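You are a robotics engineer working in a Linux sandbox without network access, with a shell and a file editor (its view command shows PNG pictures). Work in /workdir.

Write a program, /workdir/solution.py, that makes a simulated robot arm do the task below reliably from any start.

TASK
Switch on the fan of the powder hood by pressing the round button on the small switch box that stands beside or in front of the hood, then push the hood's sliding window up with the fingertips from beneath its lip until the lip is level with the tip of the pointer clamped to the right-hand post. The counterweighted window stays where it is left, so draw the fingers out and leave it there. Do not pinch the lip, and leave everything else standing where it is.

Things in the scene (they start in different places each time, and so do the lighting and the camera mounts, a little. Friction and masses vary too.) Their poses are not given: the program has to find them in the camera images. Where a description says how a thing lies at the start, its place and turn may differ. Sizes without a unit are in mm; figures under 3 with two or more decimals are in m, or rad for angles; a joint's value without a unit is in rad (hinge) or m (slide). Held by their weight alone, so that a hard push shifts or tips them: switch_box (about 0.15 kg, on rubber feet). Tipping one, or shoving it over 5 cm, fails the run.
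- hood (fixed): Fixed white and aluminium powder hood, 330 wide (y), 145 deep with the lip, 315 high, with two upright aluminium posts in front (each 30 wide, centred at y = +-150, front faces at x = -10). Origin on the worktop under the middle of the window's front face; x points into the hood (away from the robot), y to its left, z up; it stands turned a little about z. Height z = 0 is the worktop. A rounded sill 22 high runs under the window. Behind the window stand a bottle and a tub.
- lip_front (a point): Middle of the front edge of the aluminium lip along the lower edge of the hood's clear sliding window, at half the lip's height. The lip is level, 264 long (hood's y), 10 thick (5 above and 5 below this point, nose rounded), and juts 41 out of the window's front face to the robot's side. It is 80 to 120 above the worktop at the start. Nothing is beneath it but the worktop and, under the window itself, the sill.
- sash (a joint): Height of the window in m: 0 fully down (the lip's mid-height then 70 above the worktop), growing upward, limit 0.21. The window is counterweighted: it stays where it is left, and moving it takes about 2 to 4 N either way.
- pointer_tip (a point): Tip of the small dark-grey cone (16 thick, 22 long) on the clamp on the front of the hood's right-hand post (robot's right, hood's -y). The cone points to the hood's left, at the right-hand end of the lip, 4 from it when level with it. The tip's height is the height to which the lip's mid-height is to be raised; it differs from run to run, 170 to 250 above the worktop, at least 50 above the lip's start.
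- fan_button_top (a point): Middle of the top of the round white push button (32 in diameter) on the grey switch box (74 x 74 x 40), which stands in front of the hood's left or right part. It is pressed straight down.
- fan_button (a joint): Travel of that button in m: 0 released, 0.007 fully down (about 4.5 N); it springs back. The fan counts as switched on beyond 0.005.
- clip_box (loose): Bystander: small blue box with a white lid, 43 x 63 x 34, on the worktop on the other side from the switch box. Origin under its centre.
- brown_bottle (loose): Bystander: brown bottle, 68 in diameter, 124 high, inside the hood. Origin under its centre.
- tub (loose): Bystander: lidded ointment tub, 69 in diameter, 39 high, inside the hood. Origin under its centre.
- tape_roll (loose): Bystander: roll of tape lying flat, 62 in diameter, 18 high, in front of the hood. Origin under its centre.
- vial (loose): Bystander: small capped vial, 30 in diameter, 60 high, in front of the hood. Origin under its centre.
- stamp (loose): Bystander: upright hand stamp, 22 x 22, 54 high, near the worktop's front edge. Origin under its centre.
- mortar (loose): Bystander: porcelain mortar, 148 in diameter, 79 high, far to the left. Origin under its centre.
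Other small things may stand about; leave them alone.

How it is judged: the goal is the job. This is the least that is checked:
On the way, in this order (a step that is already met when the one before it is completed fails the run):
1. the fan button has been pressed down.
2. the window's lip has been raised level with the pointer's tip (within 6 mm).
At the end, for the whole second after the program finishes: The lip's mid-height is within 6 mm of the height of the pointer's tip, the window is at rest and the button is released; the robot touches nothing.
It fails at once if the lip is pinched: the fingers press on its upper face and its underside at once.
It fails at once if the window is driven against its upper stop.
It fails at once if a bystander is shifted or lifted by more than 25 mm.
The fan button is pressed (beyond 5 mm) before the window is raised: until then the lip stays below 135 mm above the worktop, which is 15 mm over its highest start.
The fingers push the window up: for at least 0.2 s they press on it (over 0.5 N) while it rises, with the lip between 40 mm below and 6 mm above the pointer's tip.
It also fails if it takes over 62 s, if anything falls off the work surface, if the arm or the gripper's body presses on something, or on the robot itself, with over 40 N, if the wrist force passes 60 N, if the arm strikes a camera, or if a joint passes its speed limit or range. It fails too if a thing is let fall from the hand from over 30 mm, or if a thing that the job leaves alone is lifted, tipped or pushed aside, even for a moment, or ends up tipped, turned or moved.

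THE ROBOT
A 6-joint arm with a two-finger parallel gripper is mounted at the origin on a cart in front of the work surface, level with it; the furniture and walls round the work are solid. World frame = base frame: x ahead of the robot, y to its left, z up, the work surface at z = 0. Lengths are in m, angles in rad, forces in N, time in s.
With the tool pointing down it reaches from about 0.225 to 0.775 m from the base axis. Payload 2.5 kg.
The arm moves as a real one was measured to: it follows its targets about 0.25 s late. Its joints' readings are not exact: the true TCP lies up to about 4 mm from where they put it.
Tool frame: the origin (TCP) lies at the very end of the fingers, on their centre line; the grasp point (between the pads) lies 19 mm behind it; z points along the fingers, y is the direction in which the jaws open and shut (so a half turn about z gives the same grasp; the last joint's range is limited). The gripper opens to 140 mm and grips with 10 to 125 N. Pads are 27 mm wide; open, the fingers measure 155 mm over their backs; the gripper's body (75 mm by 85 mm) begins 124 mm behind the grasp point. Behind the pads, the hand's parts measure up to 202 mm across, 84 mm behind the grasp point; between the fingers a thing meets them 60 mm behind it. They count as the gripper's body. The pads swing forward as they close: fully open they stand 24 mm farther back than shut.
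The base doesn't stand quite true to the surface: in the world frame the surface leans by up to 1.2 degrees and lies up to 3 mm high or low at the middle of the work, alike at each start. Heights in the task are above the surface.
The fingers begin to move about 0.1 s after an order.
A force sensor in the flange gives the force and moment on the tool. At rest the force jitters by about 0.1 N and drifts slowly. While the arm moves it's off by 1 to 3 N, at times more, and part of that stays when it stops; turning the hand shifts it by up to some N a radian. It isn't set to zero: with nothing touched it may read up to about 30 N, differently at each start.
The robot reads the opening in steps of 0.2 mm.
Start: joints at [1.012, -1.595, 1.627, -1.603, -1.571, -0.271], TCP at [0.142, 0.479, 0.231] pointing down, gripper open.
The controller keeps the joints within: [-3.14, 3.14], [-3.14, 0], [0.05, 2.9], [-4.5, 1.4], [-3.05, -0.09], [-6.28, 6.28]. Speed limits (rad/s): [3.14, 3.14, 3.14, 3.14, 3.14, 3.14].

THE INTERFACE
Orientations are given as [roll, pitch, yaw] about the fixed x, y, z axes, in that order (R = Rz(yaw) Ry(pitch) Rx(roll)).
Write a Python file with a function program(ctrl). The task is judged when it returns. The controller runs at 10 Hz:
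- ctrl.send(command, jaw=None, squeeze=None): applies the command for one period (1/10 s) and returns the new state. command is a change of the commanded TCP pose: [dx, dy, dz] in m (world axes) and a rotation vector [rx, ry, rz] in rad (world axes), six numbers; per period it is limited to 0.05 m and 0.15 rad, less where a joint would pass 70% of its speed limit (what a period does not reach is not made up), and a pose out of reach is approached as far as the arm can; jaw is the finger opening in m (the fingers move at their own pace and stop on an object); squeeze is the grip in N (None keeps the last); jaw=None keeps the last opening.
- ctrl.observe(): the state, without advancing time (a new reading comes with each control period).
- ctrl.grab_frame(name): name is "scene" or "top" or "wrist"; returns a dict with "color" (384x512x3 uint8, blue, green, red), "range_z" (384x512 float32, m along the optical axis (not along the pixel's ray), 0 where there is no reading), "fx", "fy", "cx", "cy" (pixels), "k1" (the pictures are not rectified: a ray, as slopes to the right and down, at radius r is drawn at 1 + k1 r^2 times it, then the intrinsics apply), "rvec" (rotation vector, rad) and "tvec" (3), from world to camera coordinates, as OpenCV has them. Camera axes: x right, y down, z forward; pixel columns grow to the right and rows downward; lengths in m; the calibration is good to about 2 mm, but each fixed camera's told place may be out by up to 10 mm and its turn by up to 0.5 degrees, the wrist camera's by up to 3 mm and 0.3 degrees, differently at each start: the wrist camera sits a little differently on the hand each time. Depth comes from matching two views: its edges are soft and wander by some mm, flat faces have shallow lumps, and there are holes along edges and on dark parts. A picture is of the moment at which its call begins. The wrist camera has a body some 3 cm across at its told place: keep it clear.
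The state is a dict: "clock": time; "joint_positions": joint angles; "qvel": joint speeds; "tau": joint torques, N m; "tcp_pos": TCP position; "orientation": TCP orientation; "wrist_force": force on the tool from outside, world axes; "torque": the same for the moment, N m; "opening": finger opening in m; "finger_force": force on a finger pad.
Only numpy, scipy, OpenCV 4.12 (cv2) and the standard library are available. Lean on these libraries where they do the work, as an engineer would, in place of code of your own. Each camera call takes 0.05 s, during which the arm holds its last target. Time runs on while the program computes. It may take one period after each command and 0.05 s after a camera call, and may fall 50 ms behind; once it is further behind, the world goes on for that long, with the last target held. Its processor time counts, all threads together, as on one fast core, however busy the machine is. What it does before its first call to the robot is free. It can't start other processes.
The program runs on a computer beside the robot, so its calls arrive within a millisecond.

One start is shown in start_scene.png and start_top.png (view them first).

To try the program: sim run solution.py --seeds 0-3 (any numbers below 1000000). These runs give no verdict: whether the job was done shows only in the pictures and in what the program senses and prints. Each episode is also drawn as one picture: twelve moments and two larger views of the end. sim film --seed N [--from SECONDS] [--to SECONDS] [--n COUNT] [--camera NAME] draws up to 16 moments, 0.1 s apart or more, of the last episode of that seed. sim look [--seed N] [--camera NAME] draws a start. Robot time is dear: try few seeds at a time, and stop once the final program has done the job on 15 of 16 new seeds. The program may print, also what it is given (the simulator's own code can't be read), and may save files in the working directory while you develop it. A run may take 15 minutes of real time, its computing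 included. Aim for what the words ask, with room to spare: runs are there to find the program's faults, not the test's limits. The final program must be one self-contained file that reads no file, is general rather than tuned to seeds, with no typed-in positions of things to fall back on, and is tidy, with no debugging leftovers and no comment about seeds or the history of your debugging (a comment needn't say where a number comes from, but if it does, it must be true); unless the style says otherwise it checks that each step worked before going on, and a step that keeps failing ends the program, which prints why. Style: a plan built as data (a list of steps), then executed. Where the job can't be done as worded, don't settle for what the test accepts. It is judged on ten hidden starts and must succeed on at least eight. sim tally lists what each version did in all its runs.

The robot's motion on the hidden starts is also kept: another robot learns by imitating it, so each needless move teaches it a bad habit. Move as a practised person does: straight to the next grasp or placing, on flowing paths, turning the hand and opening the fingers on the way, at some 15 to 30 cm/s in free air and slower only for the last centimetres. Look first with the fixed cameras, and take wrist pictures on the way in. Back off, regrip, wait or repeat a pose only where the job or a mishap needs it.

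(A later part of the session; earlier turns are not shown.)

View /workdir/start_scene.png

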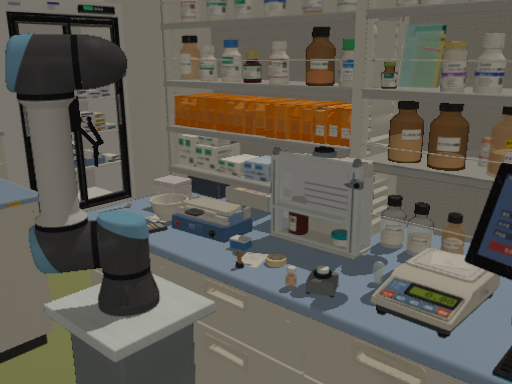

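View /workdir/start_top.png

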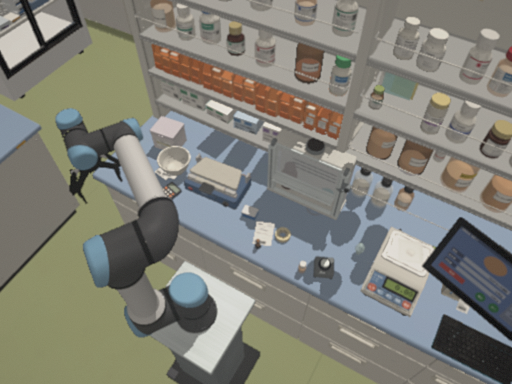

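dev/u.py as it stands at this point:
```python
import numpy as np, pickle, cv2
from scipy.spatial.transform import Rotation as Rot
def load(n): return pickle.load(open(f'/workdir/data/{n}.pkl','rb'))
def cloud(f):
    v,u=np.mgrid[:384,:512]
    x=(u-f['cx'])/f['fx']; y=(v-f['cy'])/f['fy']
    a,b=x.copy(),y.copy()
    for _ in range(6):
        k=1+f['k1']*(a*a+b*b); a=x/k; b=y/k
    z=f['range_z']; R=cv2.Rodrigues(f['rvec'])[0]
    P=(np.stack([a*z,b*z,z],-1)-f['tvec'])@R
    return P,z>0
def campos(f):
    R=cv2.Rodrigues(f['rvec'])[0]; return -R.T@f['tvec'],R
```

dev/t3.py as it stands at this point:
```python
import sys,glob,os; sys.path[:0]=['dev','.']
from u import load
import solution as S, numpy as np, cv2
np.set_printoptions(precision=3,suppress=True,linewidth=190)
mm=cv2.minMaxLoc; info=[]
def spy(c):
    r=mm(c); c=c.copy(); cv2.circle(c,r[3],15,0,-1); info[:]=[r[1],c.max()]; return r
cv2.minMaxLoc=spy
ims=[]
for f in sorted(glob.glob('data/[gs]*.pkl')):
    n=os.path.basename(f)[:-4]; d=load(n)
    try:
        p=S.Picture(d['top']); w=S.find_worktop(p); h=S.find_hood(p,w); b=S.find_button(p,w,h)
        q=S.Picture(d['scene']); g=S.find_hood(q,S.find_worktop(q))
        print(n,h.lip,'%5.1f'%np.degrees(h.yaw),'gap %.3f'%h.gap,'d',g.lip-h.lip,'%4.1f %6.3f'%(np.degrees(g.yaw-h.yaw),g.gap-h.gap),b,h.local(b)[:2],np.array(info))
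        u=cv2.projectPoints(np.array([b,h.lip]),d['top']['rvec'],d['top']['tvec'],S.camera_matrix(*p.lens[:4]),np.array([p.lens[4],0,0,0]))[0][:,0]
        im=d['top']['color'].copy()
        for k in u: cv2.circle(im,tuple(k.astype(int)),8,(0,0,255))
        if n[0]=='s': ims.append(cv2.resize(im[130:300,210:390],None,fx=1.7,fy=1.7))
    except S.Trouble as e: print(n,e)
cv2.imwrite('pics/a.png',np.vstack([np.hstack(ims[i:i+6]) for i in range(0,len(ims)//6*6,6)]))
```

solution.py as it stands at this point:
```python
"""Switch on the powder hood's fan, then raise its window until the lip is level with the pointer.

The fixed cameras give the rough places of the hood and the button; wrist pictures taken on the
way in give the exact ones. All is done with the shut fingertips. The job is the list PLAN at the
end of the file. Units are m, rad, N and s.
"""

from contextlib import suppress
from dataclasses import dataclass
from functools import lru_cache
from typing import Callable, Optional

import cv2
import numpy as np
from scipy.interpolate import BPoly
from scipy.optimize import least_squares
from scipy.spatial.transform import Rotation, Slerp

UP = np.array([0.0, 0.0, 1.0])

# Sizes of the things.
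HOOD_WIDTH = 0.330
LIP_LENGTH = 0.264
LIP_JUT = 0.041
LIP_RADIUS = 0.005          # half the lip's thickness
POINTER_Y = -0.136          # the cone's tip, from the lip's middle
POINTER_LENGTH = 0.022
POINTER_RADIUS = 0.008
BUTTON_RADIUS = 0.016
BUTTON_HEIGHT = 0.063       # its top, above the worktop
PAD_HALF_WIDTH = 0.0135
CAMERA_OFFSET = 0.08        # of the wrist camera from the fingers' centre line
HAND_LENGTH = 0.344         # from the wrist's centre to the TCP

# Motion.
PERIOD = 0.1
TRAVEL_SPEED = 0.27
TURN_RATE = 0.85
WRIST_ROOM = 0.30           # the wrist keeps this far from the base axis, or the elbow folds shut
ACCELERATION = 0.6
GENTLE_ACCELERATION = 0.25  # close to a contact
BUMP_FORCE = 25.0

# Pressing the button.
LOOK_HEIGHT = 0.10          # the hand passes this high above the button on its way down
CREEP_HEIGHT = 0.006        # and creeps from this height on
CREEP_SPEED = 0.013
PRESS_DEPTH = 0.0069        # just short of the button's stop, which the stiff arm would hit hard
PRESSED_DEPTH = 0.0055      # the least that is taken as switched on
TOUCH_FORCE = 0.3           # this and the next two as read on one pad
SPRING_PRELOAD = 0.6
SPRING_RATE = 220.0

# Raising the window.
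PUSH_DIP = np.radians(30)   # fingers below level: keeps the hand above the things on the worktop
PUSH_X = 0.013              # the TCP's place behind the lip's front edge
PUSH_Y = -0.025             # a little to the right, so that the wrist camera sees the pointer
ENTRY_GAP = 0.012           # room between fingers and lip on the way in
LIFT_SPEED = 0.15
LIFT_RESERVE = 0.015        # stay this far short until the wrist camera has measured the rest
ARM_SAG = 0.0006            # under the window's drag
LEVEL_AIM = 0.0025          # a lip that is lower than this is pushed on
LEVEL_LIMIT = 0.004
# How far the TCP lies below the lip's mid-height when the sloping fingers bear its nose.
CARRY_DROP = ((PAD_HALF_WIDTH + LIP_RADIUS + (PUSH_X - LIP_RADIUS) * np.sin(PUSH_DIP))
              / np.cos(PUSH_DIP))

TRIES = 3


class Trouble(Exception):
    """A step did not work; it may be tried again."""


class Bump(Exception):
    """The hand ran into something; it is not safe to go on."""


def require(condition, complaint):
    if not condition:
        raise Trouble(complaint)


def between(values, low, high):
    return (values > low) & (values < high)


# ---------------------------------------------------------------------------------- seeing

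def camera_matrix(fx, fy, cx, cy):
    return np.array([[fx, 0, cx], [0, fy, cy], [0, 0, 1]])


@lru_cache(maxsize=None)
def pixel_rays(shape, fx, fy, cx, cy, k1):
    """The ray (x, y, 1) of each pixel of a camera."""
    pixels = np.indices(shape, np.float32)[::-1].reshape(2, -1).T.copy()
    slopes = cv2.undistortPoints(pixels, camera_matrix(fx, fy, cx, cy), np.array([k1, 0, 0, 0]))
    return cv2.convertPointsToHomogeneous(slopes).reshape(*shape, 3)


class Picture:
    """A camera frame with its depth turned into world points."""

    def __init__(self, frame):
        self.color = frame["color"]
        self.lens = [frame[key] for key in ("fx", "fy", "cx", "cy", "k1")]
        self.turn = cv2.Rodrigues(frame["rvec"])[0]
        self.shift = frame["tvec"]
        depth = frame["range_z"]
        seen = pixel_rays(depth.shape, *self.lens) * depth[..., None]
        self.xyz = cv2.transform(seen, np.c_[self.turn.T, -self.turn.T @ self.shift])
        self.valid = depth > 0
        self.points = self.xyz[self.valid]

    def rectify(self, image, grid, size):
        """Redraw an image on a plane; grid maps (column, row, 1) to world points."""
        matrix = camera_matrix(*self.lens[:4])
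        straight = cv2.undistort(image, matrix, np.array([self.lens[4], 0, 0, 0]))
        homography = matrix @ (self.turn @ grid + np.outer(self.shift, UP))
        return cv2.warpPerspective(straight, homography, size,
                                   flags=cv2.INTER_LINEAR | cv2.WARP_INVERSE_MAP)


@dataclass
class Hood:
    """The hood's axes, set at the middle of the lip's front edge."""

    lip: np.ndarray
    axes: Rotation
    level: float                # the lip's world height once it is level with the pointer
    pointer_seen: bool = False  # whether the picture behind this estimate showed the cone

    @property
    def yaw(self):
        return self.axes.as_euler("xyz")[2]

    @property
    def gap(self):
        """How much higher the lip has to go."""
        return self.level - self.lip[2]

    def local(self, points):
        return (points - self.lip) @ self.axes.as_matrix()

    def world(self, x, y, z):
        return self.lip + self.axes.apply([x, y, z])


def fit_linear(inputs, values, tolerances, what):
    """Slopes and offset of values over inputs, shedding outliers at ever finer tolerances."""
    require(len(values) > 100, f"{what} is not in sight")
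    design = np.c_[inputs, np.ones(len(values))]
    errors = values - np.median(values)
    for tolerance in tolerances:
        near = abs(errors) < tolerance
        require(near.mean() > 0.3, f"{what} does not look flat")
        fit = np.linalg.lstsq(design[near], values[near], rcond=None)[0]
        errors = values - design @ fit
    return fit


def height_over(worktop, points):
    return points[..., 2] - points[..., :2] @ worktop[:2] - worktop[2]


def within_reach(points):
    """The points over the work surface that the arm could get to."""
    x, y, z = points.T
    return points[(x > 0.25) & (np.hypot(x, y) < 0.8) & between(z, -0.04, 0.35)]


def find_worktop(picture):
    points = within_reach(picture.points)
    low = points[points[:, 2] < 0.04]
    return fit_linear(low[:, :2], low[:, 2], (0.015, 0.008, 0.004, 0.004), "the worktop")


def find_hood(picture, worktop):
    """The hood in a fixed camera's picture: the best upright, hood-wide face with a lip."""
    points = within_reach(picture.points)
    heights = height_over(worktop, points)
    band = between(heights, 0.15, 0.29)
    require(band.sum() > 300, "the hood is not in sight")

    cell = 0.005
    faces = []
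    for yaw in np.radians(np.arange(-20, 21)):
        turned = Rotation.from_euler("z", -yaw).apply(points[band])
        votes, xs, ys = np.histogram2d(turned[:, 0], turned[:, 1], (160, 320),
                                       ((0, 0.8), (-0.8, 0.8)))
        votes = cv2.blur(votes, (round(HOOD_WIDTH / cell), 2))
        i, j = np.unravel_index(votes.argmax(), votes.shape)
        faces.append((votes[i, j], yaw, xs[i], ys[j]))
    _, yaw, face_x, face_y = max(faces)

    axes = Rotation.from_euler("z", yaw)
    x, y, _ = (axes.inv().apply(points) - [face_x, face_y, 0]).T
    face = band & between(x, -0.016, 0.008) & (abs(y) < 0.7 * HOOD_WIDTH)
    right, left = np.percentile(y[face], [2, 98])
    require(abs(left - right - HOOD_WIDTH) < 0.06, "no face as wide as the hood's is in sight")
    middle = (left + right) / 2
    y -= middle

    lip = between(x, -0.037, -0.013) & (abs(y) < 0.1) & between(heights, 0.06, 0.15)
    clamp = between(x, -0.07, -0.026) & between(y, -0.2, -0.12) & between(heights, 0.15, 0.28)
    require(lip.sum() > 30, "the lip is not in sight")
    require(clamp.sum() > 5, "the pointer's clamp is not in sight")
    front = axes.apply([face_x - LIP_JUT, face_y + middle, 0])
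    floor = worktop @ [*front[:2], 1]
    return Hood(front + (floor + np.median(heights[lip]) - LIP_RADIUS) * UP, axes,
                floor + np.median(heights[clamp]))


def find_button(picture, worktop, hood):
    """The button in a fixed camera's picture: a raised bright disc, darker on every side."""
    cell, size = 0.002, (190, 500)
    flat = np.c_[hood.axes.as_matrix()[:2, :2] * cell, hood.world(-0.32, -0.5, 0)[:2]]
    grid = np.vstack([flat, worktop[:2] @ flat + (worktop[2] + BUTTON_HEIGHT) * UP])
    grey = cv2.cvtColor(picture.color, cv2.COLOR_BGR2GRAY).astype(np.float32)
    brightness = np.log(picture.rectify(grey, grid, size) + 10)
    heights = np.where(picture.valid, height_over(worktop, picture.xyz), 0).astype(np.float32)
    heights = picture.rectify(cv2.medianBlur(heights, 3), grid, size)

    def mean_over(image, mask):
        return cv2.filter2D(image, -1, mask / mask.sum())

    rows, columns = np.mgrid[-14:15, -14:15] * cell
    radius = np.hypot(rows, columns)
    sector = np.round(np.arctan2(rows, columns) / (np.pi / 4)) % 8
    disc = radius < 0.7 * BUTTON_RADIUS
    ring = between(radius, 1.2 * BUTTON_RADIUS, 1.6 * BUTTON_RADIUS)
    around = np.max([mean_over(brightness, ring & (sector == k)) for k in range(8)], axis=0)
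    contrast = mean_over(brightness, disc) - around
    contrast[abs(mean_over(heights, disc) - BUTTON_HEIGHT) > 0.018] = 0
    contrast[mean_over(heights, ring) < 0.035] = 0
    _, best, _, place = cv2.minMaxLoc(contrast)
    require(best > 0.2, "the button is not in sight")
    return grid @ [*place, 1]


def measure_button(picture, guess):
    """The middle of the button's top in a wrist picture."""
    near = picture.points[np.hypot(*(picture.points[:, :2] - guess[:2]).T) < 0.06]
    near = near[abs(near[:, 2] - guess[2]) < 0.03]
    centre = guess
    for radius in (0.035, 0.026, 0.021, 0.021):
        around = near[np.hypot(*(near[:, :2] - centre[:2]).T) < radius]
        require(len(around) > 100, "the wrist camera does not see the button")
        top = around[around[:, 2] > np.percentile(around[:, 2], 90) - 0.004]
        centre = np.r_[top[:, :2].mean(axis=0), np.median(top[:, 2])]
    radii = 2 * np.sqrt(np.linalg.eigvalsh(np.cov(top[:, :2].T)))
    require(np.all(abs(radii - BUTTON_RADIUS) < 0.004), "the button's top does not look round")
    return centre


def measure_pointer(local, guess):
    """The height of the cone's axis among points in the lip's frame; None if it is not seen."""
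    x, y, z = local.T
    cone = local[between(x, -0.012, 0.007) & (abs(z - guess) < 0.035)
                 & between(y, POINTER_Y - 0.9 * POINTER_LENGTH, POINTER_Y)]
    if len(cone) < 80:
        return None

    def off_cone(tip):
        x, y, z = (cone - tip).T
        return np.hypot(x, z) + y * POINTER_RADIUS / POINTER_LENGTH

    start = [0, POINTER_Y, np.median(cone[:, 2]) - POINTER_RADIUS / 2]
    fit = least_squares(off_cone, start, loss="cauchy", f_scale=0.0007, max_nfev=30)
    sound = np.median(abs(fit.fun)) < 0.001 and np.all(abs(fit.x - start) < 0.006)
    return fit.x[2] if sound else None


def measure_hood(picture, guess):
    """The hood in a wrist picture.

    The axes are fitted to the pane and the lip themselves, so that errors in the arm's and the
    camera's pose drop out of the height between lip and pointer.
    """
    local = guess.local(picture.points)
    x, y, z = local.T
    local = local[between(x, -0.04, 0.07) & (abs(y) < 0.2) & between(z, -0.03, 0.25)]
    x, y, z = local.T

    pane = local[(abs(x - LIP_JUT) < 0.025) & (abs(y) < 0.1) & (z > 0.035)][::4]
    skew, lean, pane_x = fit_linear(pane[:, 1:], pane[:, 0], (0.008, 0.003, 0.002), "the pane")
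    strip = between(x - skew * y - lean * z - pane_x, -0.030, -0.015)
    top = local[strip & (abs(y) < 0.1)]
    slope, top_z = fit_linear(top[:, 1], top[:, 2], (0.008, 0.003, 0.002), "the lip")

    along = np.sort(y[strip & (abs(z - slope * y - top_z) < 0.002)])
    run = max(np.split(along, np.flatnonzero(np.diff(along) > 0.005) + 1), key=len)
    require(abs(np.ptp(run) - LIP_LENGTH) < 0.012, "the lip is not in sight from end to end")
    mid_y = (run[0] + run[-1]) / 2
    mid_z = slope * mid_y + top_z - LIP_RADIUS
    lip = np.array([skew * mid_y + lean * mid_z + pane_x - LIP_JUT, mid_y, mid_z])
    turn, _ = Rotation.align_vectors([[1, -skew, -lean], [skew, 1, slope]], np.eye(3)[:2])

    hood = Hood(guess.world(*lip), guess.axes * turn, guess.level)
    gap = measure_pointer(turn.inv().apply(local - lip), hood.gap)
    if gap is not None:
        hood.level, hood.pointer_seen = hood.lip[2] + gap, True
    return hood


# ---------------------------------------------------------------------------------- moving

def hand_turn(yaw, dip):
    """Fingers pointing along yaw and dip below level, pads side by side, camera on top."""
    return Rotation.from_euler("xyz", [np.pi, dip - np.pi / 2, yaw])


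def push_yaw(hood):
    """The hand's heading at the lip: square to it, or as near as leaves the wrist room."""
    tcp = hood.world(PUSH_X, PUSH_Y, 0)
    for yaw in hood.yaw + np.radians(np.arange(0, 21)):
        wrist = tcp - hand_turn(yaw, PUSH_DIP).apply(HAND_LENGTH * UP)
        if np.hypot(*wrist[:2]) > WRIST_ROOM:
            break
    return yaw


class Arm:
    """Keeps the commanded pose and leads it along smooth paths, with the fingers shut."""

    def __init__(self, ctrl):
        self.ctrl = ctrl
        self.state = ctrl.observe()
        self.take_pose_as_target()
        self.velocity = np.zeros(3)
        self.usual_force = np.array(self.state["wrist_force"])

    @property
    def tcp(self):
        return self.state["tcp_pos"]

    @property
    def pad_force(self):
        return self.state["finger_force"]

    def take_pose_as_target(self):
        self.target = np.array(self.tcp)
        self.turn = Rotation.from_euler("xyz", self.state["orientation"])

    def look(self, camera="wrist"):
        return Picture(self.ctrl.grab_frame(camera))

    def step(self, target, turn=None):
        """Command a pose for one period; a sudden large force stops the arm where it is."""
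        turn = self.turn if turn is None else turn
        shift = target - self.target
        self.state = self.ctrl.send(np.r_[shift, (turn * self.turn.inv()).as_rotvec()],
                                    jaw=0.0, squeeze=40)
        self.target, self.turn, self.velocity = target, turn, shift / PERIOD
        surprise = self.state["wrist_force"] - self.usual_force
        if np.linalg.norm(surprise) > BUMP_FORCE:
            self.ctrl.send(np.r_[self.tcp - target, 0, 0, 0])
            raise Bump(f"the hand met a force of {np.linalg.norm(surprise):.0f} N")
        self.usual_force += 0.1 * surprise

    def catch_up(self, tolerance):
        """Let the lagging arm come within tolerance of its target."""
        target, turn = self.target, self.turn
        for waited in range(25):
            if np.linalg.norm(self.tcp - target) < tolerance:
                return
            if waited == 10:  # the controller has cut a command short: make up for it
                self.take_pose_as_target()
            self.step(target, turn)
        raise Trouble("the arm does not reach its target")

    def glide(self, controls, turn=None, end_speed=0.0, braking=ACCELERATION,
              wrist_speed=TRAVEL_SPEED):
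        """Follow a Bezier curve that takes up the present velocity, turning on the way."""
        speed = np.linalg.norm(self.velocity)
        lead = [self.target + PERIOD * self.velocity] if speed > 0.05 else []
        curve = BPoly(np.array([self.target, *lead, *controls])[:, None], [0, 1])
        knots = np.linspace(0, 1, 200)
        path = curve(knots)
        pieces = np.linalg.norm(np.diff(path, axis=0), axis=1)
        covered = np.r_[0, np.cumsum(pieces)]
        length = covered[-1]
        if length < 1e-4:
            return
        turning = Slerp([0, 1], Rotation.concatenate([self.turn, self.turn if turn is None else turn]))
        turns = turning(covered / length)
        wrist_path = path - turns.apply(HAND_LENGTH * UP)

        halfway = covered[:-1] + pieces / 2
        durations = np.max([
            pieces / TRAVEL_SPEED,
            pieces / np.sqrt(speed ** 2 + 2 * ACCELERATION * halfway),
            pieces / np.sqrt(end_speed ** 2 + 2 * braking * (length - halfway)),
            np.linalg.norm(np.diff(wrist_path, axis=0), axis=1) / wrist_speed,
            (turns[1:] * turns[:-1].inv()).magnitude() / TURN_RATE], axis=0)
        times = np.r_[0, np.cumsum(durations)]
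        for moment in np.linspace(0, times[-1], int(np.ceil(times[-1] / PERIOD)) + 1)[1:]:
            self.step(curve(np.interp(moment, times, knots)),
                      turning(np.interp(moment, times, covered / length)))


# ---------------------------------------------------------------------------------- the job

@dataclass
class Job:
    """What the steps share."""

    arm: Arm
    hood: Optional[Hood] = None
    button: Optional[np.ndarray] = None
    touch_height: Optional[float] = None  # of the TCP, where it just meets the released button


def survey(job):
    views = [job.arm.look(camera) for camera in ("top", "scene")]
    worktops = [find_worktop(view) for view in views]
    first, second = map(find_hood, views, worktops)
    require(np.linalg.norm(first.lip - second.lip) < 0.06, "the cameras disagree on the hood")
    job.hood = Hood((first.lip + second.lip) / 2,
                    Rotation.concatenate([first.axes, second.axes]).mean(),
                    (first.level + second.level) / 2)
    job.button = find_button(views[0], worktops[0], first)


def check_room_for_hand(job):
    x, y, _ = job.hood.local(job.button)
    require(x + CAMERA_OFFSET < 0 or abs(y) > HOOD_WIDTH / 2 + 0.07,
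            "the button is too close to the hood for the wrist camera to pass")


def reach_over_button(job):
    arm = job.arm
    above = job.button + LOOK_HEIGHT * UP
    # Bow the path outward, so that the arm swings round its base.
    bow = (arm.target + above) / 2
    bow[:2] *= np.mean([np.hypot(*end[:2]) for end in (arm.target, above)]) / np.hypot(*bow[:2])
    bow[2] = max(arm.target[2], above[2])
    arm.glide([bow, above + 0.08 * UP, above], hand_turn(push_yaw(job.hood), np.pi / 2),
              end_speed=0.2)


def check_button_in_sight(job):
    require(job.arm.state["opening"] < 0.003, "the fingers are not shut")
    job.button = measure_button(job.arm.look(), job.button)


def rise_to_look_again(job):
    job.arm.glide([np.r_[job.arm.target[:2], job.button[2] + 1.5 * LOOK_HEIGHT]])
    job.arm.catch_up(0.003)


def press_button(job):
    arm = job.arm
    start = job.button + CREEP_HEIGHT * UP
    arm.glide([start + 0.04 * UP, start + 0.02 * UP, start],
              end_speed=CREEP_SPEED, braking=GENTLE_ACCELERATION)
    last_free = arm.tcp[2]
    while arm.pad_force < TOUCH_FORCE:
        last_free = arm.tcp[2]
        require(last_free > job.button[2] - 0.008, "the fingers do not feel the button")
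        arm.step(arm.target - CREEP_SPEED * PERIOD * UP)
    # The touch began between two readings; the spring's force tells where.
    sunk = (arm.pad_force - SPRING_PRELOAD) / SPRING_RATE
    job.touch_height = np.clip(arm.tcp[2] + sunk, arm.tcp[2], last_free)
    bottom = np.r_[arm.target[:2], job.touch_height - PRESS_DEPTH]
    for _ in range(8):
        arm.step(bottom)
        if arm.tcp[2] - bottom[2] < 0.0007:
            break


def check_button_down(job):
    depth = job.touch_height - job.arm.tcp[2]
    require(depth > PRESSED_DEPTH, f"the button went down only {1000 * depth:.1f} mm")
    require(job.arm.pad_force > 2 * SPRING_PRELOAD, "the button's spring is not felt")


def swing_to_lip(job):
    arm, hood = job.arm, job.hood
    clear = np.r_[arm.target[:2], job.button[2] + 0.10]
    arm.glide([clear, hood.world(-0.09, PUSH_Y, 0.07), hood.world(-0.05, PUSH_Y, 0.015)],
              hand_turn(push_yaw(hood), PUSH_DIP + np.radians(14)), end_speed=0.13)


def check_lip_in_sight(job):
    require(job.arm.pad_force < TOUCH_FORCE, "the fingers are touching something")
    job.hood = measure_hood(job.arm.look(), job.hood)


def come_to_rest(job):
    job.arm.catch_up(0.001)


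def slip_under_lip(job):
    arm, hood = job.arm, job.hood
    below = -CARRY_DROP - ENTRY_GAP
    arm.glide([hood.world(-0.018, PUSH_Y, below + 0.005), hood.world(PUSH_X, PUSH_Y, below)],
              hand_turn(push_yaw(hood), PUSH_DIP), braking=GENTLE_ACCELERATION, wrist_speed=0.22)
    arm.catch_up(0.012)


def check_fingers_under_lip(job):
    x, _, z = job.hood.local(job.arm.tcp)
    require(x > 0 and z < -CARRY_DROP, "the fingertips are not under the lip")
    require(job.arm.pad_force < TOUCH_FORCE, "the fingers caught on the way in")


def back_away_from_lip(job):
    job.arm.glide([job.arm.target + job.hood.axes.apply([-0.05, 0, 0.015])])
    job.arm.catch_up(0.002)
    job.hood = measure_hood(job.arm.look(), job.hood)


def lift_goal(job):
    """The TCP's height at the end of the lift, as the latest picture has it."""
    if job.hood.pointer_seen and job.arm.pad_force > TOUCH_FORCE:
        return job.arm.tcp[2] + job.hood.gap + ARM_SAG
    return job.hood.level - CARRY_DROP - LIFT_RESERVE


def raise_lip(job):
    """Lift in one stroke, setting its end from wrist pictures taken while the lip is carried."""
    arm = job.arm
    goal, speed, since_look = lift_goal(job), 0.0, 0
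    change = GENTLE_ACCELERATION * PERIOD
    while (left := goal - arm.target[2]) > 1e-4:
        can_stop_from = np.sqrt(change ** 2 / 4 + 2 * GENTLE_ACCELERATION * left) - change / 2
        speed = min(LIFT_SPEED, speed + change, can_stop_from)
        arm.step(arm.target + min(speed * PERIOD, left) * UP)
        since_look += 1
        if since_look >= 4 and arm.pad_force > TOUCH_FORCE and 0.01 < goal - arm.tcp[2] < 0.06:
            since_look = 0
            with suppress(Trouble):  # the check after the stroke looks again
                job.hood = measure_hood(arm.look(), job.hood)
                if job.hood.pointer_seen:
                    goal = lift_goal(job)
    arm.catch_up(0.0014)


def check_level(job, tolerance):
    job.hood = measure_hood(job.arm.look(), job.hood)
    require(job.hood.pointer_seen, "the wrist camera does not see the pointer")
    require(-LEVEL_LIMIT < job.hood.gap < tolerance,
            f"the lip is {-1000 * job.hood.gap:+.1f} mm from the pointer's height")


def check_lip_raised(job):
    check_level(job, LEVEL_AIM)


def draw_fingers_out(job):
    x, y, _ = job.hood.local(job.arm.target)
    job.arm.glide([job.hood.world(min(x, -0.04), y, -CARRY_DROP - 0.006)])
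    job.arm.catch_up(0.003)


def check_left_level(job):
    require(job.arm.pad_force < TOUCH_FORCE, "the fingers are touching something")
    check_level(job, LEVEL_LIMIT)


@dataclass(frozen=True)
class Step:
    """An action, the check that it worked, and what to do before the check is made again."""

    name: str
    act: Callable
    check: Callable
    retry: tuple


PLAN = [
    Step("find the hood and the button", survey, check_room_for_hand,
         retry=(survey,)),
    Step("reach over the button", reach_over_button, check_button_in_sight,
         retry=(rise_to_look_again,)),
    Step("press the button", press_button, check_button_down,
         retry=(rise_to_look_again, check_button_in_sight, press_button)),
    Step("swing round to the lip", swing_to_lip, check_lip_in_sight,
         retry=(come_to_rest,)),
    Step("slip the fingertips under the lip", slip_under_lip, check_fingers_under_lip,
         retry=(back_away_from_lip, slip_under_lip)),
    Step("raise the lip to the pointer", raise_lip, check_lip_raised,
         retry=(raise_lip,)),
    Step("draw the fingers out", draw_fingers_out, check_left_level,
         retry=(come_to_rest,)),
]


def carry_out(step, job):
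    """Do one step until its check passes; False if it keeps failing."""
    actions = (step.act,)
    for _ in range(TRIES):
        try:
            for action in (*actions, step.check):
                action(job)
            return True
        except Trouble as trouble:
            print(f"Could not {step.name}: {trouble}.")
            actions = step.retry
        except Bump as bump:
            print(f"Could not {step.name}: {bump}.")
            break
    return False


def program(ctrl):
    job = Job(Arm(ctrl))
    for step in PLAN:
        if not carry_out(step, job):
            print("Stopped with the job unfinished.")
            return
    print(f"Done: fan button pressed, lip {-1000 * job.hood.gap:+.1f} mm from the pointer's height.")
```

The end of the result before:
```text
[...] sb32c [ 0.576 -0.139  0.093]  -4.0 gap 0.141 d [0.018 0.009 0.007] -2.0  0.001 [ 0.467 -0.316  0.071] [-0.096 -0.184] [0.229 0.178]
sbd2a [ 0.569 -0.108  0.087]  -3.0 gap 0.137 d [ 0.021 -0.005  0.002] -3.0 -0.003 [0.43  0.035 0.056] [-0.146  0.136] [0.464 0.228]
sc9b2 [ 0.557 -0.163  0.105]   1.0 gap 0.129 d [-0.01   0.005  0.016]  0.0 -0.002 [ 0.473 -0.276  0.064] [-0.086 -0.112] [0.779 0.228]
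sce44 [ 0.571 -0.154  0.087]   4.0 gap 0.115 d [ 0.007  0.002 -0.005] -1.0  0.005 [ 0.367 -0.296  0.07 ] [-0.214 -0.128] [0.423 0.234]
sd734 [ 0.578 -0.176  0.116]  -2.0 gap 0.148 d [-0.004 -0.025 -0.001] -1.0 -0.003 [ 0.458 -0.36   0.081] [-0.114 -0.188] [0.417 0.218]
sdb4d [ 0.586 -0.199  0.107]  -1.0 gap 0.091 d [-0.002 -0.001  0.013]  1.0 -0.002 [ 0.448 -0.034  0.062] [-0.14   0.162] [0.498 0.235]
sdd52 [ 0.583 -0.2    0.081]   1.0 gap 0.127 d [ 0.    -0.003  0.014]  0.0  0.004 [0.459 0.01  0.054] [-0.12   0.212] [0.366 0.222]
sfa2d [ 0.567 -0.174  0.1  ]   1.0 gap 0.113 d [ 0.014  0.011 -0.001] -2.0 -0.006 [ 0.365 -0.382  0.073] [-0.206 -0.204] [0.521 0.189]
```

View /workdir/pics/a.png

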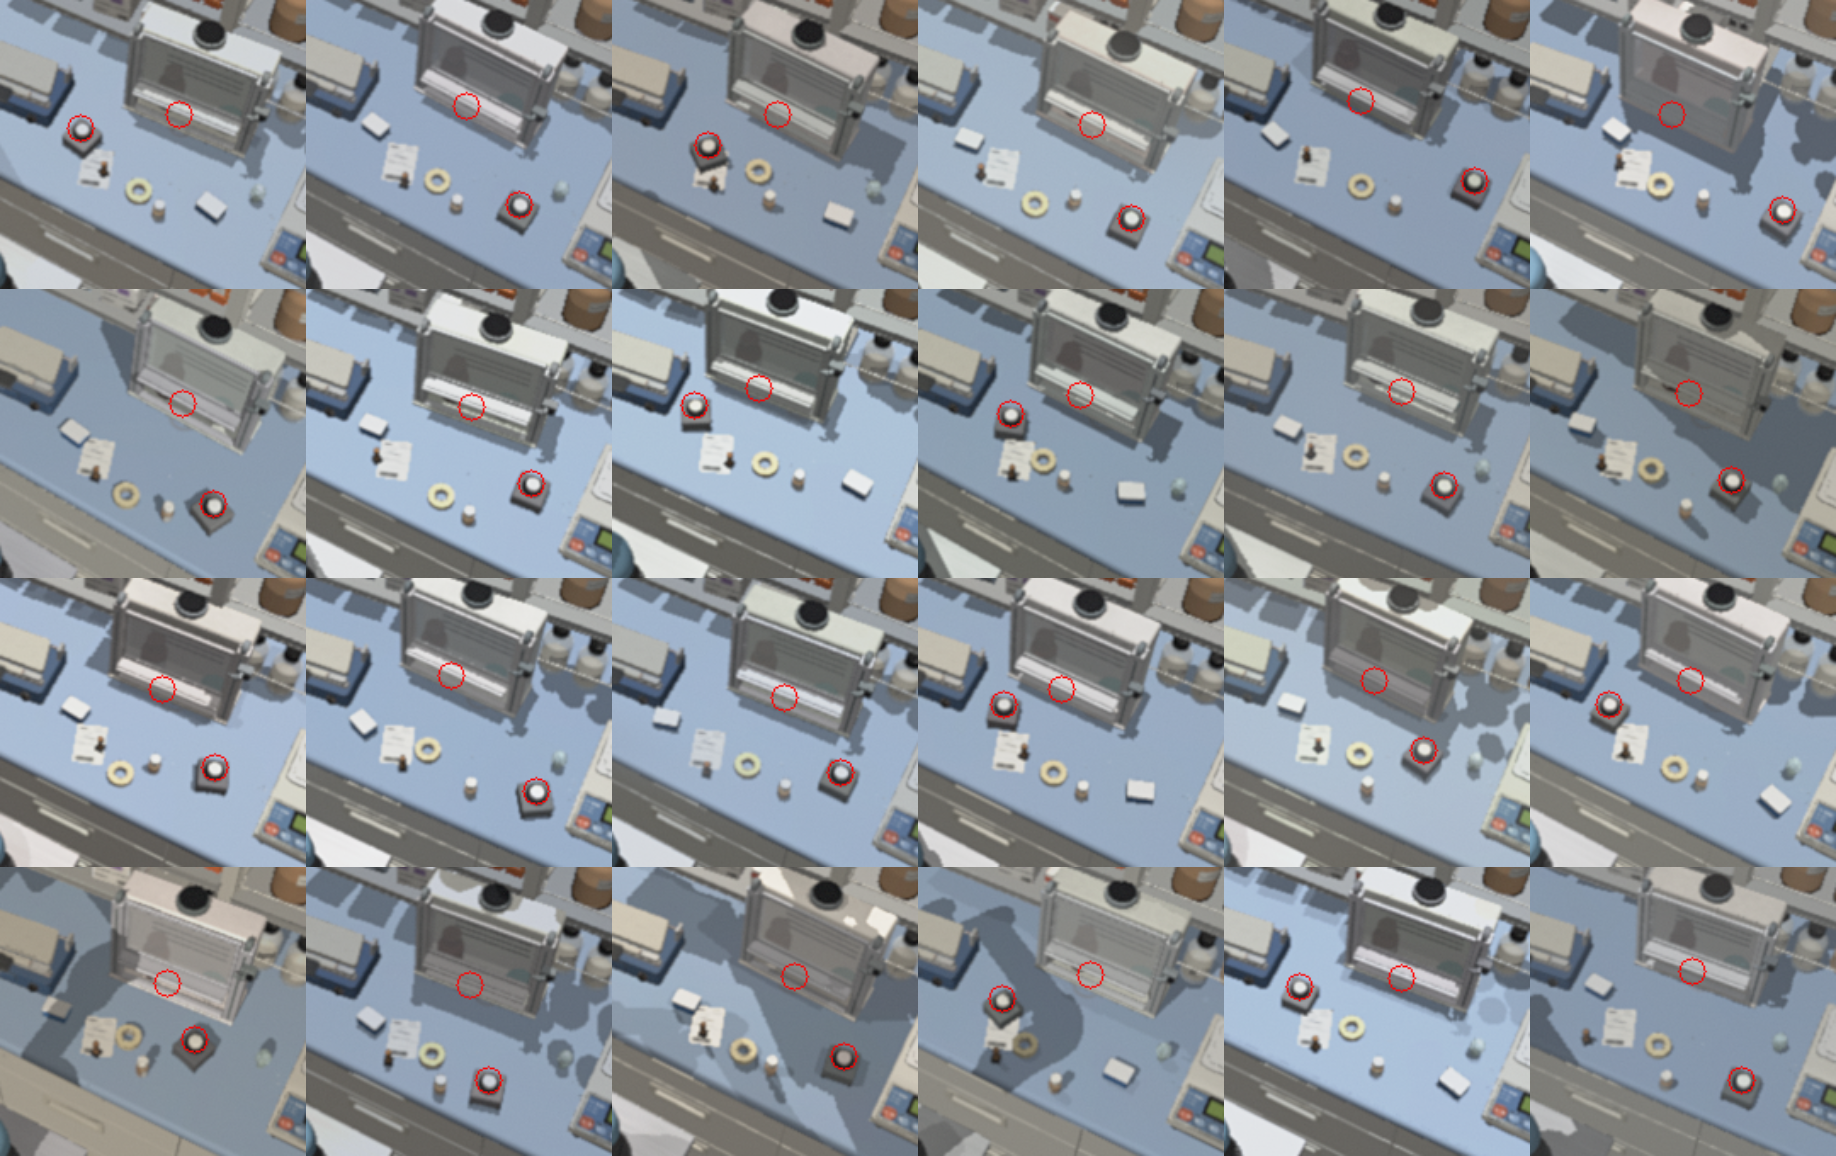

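```bash
cd /workdir; python3 - <<'E'
s=open('solution.py').read()
a=s.index("    rows, columns = np.mgrid"); b=s.index("def measure_button")
s=s[:a]+'''    radius = np.hypot(*np.mgrid[-38:39, -38:39]) * cell
    disc = radius < 0.7 * BUTTON_RADIUS
    collar = between(radius, 1.1 * BUTTON_RADIUS, 1.6 * BUTTON_RADIUS)
    beyond_box = between(radius, 0.06, 0.075)
    contrast = mean_over(brightness, disc) - mean_over(brightness, collar)
    on_a_box = ((abs(mean_over(heights, disc) - BUTTON_HEIGHT) < 0.018)
                & (mean_over(heights, collar) > 0.038)
                & (mean_over(np.float32(heights < 0.02), beyond_box) > 0.5))
    _, best, _, place = cv2.minMaxLoc(contrast * on_a_box)
    require(best > 0.2, "the button is not in sight")
    return grid @ [*place, 1]


'''+s[b:]
s=s.replace("a raised bright disc, darker on every side.","a bright disc on a dark, free-standing box.")
open('solution.py','w').write(s)
s=open('dev/t3.py').read()
s=s.replace("print(n,h.lip,'%5.1f'%np.degrees(h.yaw),'gap %.3f'%h.gap,'d',g.lip-h.lip,'%4.1f %6.3f'%(np.degrees(g.yaw-h.yaw),g.gap-h.gap),b,h.local(b)[:2],np.array(info))","print(n,b,np.array(info),np.array(G[-3:]))")
s=s.replace("cv2.minMaxLoc=spy","""cv2.minMaxLoc=spy
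f2=cv2.filter2D; F=[]; G=[]
def spy2(*a): r=f2(*a); F.append(r); return r
cv2.filter2D=spy2""").replace("r=mm(c);","r=mm(c); G[:]=[x[r[3][::-1]] for x in F[-5:]];")
open('dev/t3.py','w').write(s)
E
python3 dev/t3.py
```

```text
g0 [ 0.411 -0.336  0.069] [0.889 0.309] [0.06  0.046 0.993]
g1 [0.425 0.058 0.065] [0.833 0.284] [0.062 0.049 0.777]
g2 [ 0.359 -0.403  0.084] [0.951 0.354] [0.062 0.046 0.995]
g3 [ 0.448 -0.009  0.075] [0.872 0.272] [0.06  0.044 0.97 ]
g4 [0.437 0.047 0.062] [0.821 0.264] [0.056 0.043 0.809]
g5 [ 0.44  -0.055  0.073] [0.661 0.279] [0.057 0.039 0.994]
g6 [ 0.375 -0.378  0.06 ] [0.855 0.453] [0.063 0.051 0.998]
g7 [ 0.404 -0.302  0.075] [0.723 0.599] [0.057 0.039 1.   ]
s08da [0.437 0.005 0.063] [0.799 0.307] [0.059 0.042 0.968]
s0f97 [ 0.427 -0.346  0.076] [0.785 0.314] [0.06  0.041 0.999]
s1677 [ 0.427 -0.018  0.077] [0.92  0.426] [0.059 0.046 0.992]
s2f46 [ 0.4   -0.368  0.067] [0.768 0.247] [0.062 0.052 0.996]
s3fa1 [ 0.517 -0.409  0.073] [0.832 0.379] [0.063 0.049 0.974]
s4ffc [ 0.447 -0.399  0.081] [0.747 0.226] [0.061 0.048 0.987]
s622b [ 0.406 -0.349  0.069] [0.931 0.269] [0.062 0.05  1.   ]
s6469 [ 0.469 -0.352  0.069] [0.829 0.333] [0.063 0.049 0.987]
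s7518 [0.484 0.053 0.064] [0.845 0.406] [0.059 0.042 0.844]
s7e48 [ 0.47  -0.002  0.065] [0.905 0.454] [0.06  0.048 0.979]
s8122 [ 0.409 -0.358  0.066] [0.754 0.231] [0.06  0.044 0.993]
s9537 [ 0.435 -0.319  0.065] [0.905 0.317] [0.056 0.039 0.995]
s974f [ 0.453 -0.347  0.07 ] [0.882 0.358] [0.063 0.049 0.998]
sa24f [ 0.402 -0.387  0.072] [0.859 0.365] [0.063 0.051 0.998]
sa45d [ 0.464 -0.362  0.071] [0.83  0.257] [0.062 0.048 0.995]
saa3c [ 0.473 -0.002  0.059] [0.857 0.304] [0.057 0.045 0.951]
sb32c [ 0.463 -0.314  0.071] [0.51  0.177] [0.055 0.038 1.   ]
sbd2a [0.428 0.033 0.056] [0.843 0.211] [0.062 0.047 0.922]
sc9b2 [ 0.469 -0.278  0.064] [0.908 0.358] [0.057 0.042 0.987]
sce44 [ 0.365 -0.296  0.07 ] [0.79  0.357] [0.063 0.051 0.996]
sd734 [ 0.456 -0.36   0.081] [0.808 0.323] [0.063 0.048 0.997]
sdb4d [ 0.444 -0.036  0.062] [0.924 0.289] [0.059 0.043 0.97 ]
sdd52 [0.457 0.009 0.054] [0.802 0.316] [0.061 0.047 0.973]
sfa2d [ 0.363 -0.384  0.073] [0.798 0.248] [0.059 0.043 0.999]
```

```bash
cd /workdir; python3 - <<'E'
s=open('solution.py').read()
a=s.index("def find_button"); b=s.index("def measure_button")
s=s[:a]+'''def find_button(picture, worktop, hood):
    """The button in a fixed camera's picture: a bright disc on a dark, free-standing box."""
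    cell = 0.002
    flat = np.c_[hood.axes.as_matrix()[:2, :2] * cell, hood.world(-0.32, -0.5, 0)[:2]]
    grid = np.vstack([flat, worktop[:2] @ flat + (worktop[2] + BUTTON_HEIGHT) * UP])
    brightness = np.log(picture.grey_on_plane(grid, (190, 500)) + 10.0)
    radius = np.hypot(*np.mgrid[-14:15, -14:15]) * cell
    disc = radius < 0.7 * BUTTON_RADIUS
    collar = between(radius, 1.1 * BUTTON_RADIUS, 1.6 * BUTTON_RADIUS)
    contrast = cv2.filter2D(brightness, -1, disc / disc.sum() - collar / collar.sum())
    peaks = np.argwhere((contrast == maximum_filter(contrast, 15)) & (contrast > 0.2))

    points = within_reach(picture.points)
    heights = height_over(worktop, points)
    for row, column in sorted(peaks, key=lambda peak: -contrast[tuple(peak)]):
        place = grid @ [column, row, 1]
        distance = np.hypot(*(points[:, :2] - place[:2]).T)
        top, box, beyond = (heights[between(distance, *ring)]
                            for ring in ((0, 0.012), (0, 0.032), (0.06, 0.075)))
        if (min(len(top), len(beyond)) > 5 and abs(np.median(top) - BUTTON_HEIGHT) < 0.016
                and np.mean(between(box, 0.028, 0.078)) > 0.75 and np.mean(beyond < 0.02) > 0.5):
            return place
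    raise Trouble("the button is not in sight")


'''+s[b:]
a=s.index("    def rectify"); b=s.index("@dataclass\nclass Hood")
s=s[:a]+'''    def grey_on_plane(self, grid, size):
        """The grey picture redrawn on a plane; grid maps (column, row, 1) to world points."""
        matrix = camera_matrix(*self.lens[:4])
        grey = cv2.cvtColor(self.color, cv2.COLOR_BGR2GRAY)
        straight = cv2.undistort(grey, matrix, np.array([self.lens[4], 0, 0, 0]))
        homography = matrix @ (self.turn @ grid + np.outer(self.shift, UP))
        return cv2.warpPerspective(straight, homography, size,
                                   flags=cv2.INTER_LINEAR | cv2.WARP_INVERSE_MAP)


'''+s[b:]
s=s.replace('''        self.xyz = cv2.transform(seen, np.c_[self.turn.T, -self.turn.T @ self.shift])
        self.valid = depth > 0
        self.points = self.xyz[self.valid]
''','''        self.points = cv2.transform(seen, np.c_[self.turn.T, -self.turn.T @ self.shift])[depth > 0]
''').replace("from scipy.optimize","from scipy.ndimage import maximum_filter\nfrom scipy.optimize").replace("points[..., 2] - points[..., :2] @","points[:, 2] - points[:, :2] @")
open('solution.py','w').write(s)
E
cat > dev/t4.py <<'E'
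import sys,glob,os; sys.path[:0]=['dev','.']
from u import load
import numpy as np
np.set_printoptions(precision=3,suppress=True,linewidth=190)
src=open('solution.py').read()
src=src.replace("        if (min(len(top), len(beyond)) > 5","        if min(len(top),len(beyond))>5: LOG.append((contrast[row,column],np.median(top),np.mean(between(box,.028,.078)),np.mean(beyond<.02),*place[:2],len(top)))\n        if (False and min(len(top), len(beyond)) > 5")
import types; S=types.ModuleType('S'); sys.modules['S']=S; exec(src,S.__dict__); import solution as T
for f in sorted(glob.glob('data/[gs]*.pkl')):
    n=os.path.basename(f)[:-4]; d=load(n); S.LOG=[]
    p=S.Picture(d['top']); w=S.find_worktop(p); h=S.find_hood(p,w)
    try: S.find_button(p,w,h)
    except S.Trouble: pass
    L=np.array(S.LOG); ok=(abs(L[:,1]-.063)<.016)&(L[:,2]>.75)&(L[:,3]>.5); near=(abs(L[:,1]-.063)<.022)&(L[:,2]>.55)&(L[:,3]>.4)
    print(n,L[ok][0],'others passing',ok.sum()-1,'near misses',L[near][1:,:6].tolist() and L[near][1:,:6].round(2).tolist(),np.allclose(T.find_button(p,w,h)[:2],L[ok][0][4:6]))
E
python3 dev/t4.py
```

```text
g0 [ 0.889  0.06   0.951  1.     0.411 -0.336 35.   ] others passing 0 near misses [[0.25, 0.06, 0.69, 0.53, 0.46, 0.36], [0.24, 0.05, 0.75, 0.43, 0.37, -0.53]] True
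g1 [ 0.833  0.061  0.928  0.824  0.425  0.058 26.   ] others passing 1 near misses [[0.34, 0.05, 0.78, 0.44, 0.38, -0.62], [0.24, 0.05, 0.73, 0.45, 0.38, -0.55], [0.24, 0.05, 0.75, 0.4, 0.45, 0.11], [0.22, 0.05, 0.77, 0.53, 0.38, -0.65]] True
g2 [ 0.951  0.063  0.936  1.     0.359 -0.403 30.   ] others passing 0 near misses [[0.32, 0.05, 0.8, 0.47, 0.38, -0.61], [0.32, 0.08, 0.56, 0.47, 0.49, 0.15], [0.3, 0.06, 0.7, 0.52, 0.38, -0.65], [0.23, 0.05, 0.79, 0.45, 0.38, -0.54]] True
g3 [ 0.871  0.06   0.945  1.     0.448 -0.009 27.   ] others passing 1 near misses [[0.33, 0.05, 0.79, 0.44, 0.38, -0.61], [0.28, 0.05, 0.75, 0.53, 0.38, -0.64], [0.27, 0.08, 0.61, 0.52, 0.49, 0.14], [0.23, 0.06, 0.81, 0.43, 0.38, -0.55]] True
g4 [ 0.822  0.054  0.896  0.857  0.437  0.047 27.   ] others passing 0 near misses [[0.33, 0.08, 0.7, 0.4, 0.48, 0.14], [0.31, 0.04, 0.71, 0.61, 0.44, 0.08], [0.3, 0.07, 0.64, 0.45, 0.47, 0.34], [0.23, 0.06, 0.77, 0.45, 0.37, -0.55]] True
g5 [ 0.661  0.058  0.899  1.     0.44  -0.055 22.   ] others passing 0 near misses [[0.26, 0.05, 0.78, 0.46, 0.37, -0.61], [0.22, 0.05, 0.72, 0.52, 0.38, -0.65]] True
g6 [ 0.854  0.064  0.996  0.997  0.375 -0.378 40.   ] others passing 1 near misses [[0.37, 0.05, 0.64, 0.51, 0.38, -0.67], [0.33, 0.05, 0.77, 0.42, 0.37, -0.61], [0.3, 0.07, 0.74, 0.43, 0.48, 0.14], [0.24, 0.05, 0.77, 0.46, 0.37, -0.55], [0.22, 0.05, 0.81, 0.53, 0.37, -0.64]] True
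g7 [ 0.881  0.058  1.     1.     0.408 -0.302 29.   ] others passing 0 near misses [[0.33, 0.08, 0.61, 0.52, 0.48, 0.15], [0.33, 0.07, 0.61, 0.51, 0.47, 0.36], [0.25, 0.05, 0.77, 0.41, 0.38, -0.54]] True
s08da [ 0.799  0.058  0.961  1.     0.437  0.005 28.   ] others passing 1 near misses [[0.34, 0.05, 0.82, 0.43, 0.36, -0.62], [0.29, 0.08, 0.57, 0.52, 0.47, 0.14], [0.24, 0.05, 0.79, 0.47, 0.36, -0.55], [0.21, 0.05, 0.8, 0.51, 0.36, -0.65]] True
s0f97 [ 0.785  0.062  0.924  1.     0.427 -0.346 27.   ] others passing 0 near misses [[0.33, 0.06, 0.79, 0.5, 0.38, -0.62], [0.3, 0.08, 0.62, 0.43, 0.49, 0.15], [0.27, 0.08, 0.62, 0.48, 0.48, 0.35], [0.2, 0.05, 0.77, 0.45, 0.39, -0.54]] True
s1677 [ 0.919  0.059  0.891  0.963  0.427 -0.018 29.   ] others passing 0 near misses [[0.32, 0.05, 0.75, 0.46, 0.38, -0.6], [0.3, 0.05, 0.76, 0.41, 0.38, -0.56], [0.29, 0.08, 0.64, 0.49, 0.48, 0.16], [0.24, 0.05, 0.73, 0.43, 0.38, -0.53], [0.23, 0.07, 0.65, 0.51, 0.47, 0.35]] True
s2f46 [ 0.768  0.061  0.987  0.991  0.4   -0.368 38.   ] others passing 0 near misses [[0.31, 0.05, 0.81, 0.45, 0.37, -0.61], [0.21, 0.05, 0.8, 0.42, 0.37, -0.54]] True
s3fa1 [ 0.831  0.064  0.871  0.993  0.517 -0.409 31.   ] others passing 0 near misses [[0.27, 0.07, 0.66, 0.54, 0.46, 0.34], [0.23, 0.05, 0.82, 0.45, 0.37, -0.55]] True
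s4ffc [ 0.748  0.061  0.968  1.     0.447 -0.399 28.   ] others passing 0 near misses [[0.34, 0.08, 0.64, 0.51, 0.48, 0.35], [0.33, 0.08, 0.64, 0.46, 0.49, 0.16]] True
s622b [ 0.931  0.062  0.981  0.989  0.406 -0.349 28.   ] others passing 1 near misses [[0.41, 0.05, 0.64, 0.46, 0.38, -0.67], [0.33, 0.05, 0.78, 0.45, 0.37, -0.61], [0.24, 0.05, 0.73, 0.44, 0.37, -0.54], [0.23, 0.07, 0.68, 0.53, 0.48, 0.14], [0.22, 0.05, 0.81, 0.55, 0.37, -0.64]] True
s6469 [ 0.829  0.064  0.984  0.994  0.469 -0.352 29.   ] others passing 1 near misses [[0.34, 0.05, 0.78, 0.45, 0.38, -0.59], [0.33, 0.07, 0.69, 0.48, 0.48, 0.17], [0.23, 0.05, 0.74, 0.44, 0.38, -0.53], [0.23, 0.05, 0.76, 0.59, 0.38, -0.62]] True
s7518 [ 0.846  0.06   0.92   0.923  0.484  0.053 24.   ] others passing 0 near misses [[0.28, 0.05, 0.77, 0.41, 0.39, -0.57], [0.23, 0.05, 0.76, 0.41, 0.39, -0.54]] True
s7e48 [ 0.905  0.06   0.955  0.985  0.47  -0.002 26.   ] others passing 0 near misses [[0.39, 0.05, 0.78, 0.48, 0.38, -0.62], [0.3, 0.08, 0.69, 0.53, 0.48, 0.14], [0.23, 0.05, 0.72, 0.45, 0.38, -0.55]] True
s8122 [ 0.754  0.059  0.995  1.     0.409 -0.358 33.   ] others passing 0 near misses [[0.3, 0.05, 0.64, 0.5, 0.37, -0.68], [0.27, 0.08, 0.66, 0.45, 0.47, 0.14], [0.27, 0.05, 0.79, 0.46, 0.37, -0.62], [0.2, 0.05, 0.75, 0.44, 0.37, -0.55]] True
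s9537 [ 0.905  0.057  0.94   1.     0.435 -0.319 27.   ] others passing 0 near misses [[0.31, 0.05, 0.79, 0.44, 0.36, -0.61], [0.26, 0.08, 0.66, 0.4, 0.46, 0.14], [0.23, 0.07, 0.62, 0.51, 0.45, 0.34], [0.23, 0.05, 0.78, 0.44, 0.36, -0.55]] True
s974f [ 0.882  0.063  0.906  1.     0.453 -0.347 35.   ] others passing 1 near misses [[0.34, 0.08, 0.63, 0.52, 0.48, 0.14], [0.32, 0.05, 0.8, 0.47, 0.38, -0.61], [0.25, 0.05, 0.78, 0.41, 0.38, -0.55], [0.25, 0.08, 0.6, 0.48, 0.47, 0.34], [0.23, 0.06, 0.84, 0.53, 0.38, -0.65]] True
sa24f [ 0.858  0.064  0.991  1.     0.402 -0.387 34.   ] others passing 0 near misses [[0.31, 0.08, 0.6, 0.5, 0.47, 0.36], [0.24, 0.05, 0.78, 0.43, 0.38, -0.54]] True
sa45d [ 0.83   0.063  0.931  1.     0.464 -0.362 31.   ] others passing 0 near misses [[0.32, 0.08, 0.65, 0.44, 0.48, 0.14], [0.31, 0.05, 0.79, 0.44, 0.37, -0.62], [0.27, 0.05, 0.57, 0.48, 0.45, 0.12], [0.21, 0.05, 0.74, 0.46, 0.37, -0.55]] True
saa3c [ 0.857  0.056  0.994  1.     0.473 -0.004 30.   ] others passing 0 near misses [[0.31, 0.08, 0.59, 0.5, 0.46, 0.33], [0.3, 0.08, 0.62, 0.49, 0.48, 0.13], [0.24, 0.05, 0.75, 0.45, 0.37, -0.56]] True
sb32c [ 0.686  0.056  0.896  1.     0.469 -0.312 22.   ] others passing 0 near misses [[0.3, 0.07, 0.65, 0.54, 0.46, 0.33], [0.26, 0.05, 0.77, 0.44, 0.37, -0.63]] True
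sbd2a [ 0.842  0.061  0.961  1.     0.428  0.033 32.   ] others passing 0 near misses [[0.31, 0.07, 0.7, 0.49, 0.45, 0.35], [0.27, 0.08, 0.7, 0.46, 0.47, 0.15], [0.25, 0.05, 0.75, 0.43, 0.37, -0.54]] True
sc9b2 [ 0.907  0.057  0.979  1.     0.469 -0.278 35.   ] others passing 1 near misses [[0.32, 0.05, 0.76, 0.4, 0.38, -0.63], [0.28, 0.05, 0.79, 0.51, 0.38, -0.67], [0.26, 0.07, 0.7, 0.45, 0.48, 0.13], [0.23, 0.05, 0.77, 0.45, 0.38, -0.56], [0.22, 0.06, 0.56, 0.56, 0.56, 0.11]] True
sce44 [ 0.789  0.062  0.913  0.994  0.365 -0.296 36.   ] others passing 0 near misses [[0.32, 0.05, 0.81, 0.45, 0.38, -0.62], [0.3, 0.05, 0.81, 0.41, 0.37, -0.59], [0.29, 0.08, 0.66, 0.53, 0.48, 0.13], [0.26, 0.05, 0.77, 0.49, 0.38, -0.65], [0.24, 0.05, 0.78, 0.46, 0.38, -0.56], [0.22, 0.07, 0.69, 0.55, 0.46, 0.33]] True
sd734 [ 0.808  0.062  0.886  1.     0.456 -0.36  34.   ] others passing 1 near misses [[0.35, 0.08, 0.65, 0.49, 0.48, 0.16], [0.31, 0.05, 0.78, 0.44, 0.38, -0.6], [0.23, 0.05, 0.79, 0.43, 0.38, -0.53], [0.23, 0.05, 0.79, 0.55, 0.38, -0.63], [0.21, 0.05, 0.65, 0.5, 0.39, -0.65], [0.2, 0.05, 0.74, 0.4, 0.41, -0.66]] True
sdb4d [ 0.924  0.06   0.994  1.     0.444 -0.036 24.   ] others passing 1 near misses [[0.33, 0.05, 0.77, 0.43, 0.37, -0.62], [0.24, 0.08, 0.64, 0.53, 0.48, 0.14], [0.24, 0.07, 0.6, 0.62, 0.59, 0.13], [0.23, 0.05, 0.8, 0.52, 0.37, -0.65], [0.22, 0.05, 0.76, 0.44, 0.38, -0.55]] True
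sdd52 [ 0.802  0.061  0.994  1.     0.457  0.009 24.   ] others passing 1 near misses [[0.33, 0.08, 0.62, 0.53, 0.48, 0.14], [0.32, 0.06, 0.79, 0.45, 0.38, -0.62], [0.23, 0.05, 0.75, 0.45, 0.38, -0.56], [0.23, 0.05, 0.8, 0.52, 0.38, -0.65]] True
sfa2d [ 0.798  0.06   0.976  0.997  0.363 -0.384 27.   ] others passing 0 near misses [[0.27, 0.05, 0.78, 0.43, 0.37, -0.62], [0.23, 0.07, 0.69, 0.47, 0.48, 0.13], [0.23, 0.05, 0.68, 0.51, 0.37, -0.68], [0.21, 0.05, 0.8, 0.46, 0.37, -0.56]] True
```

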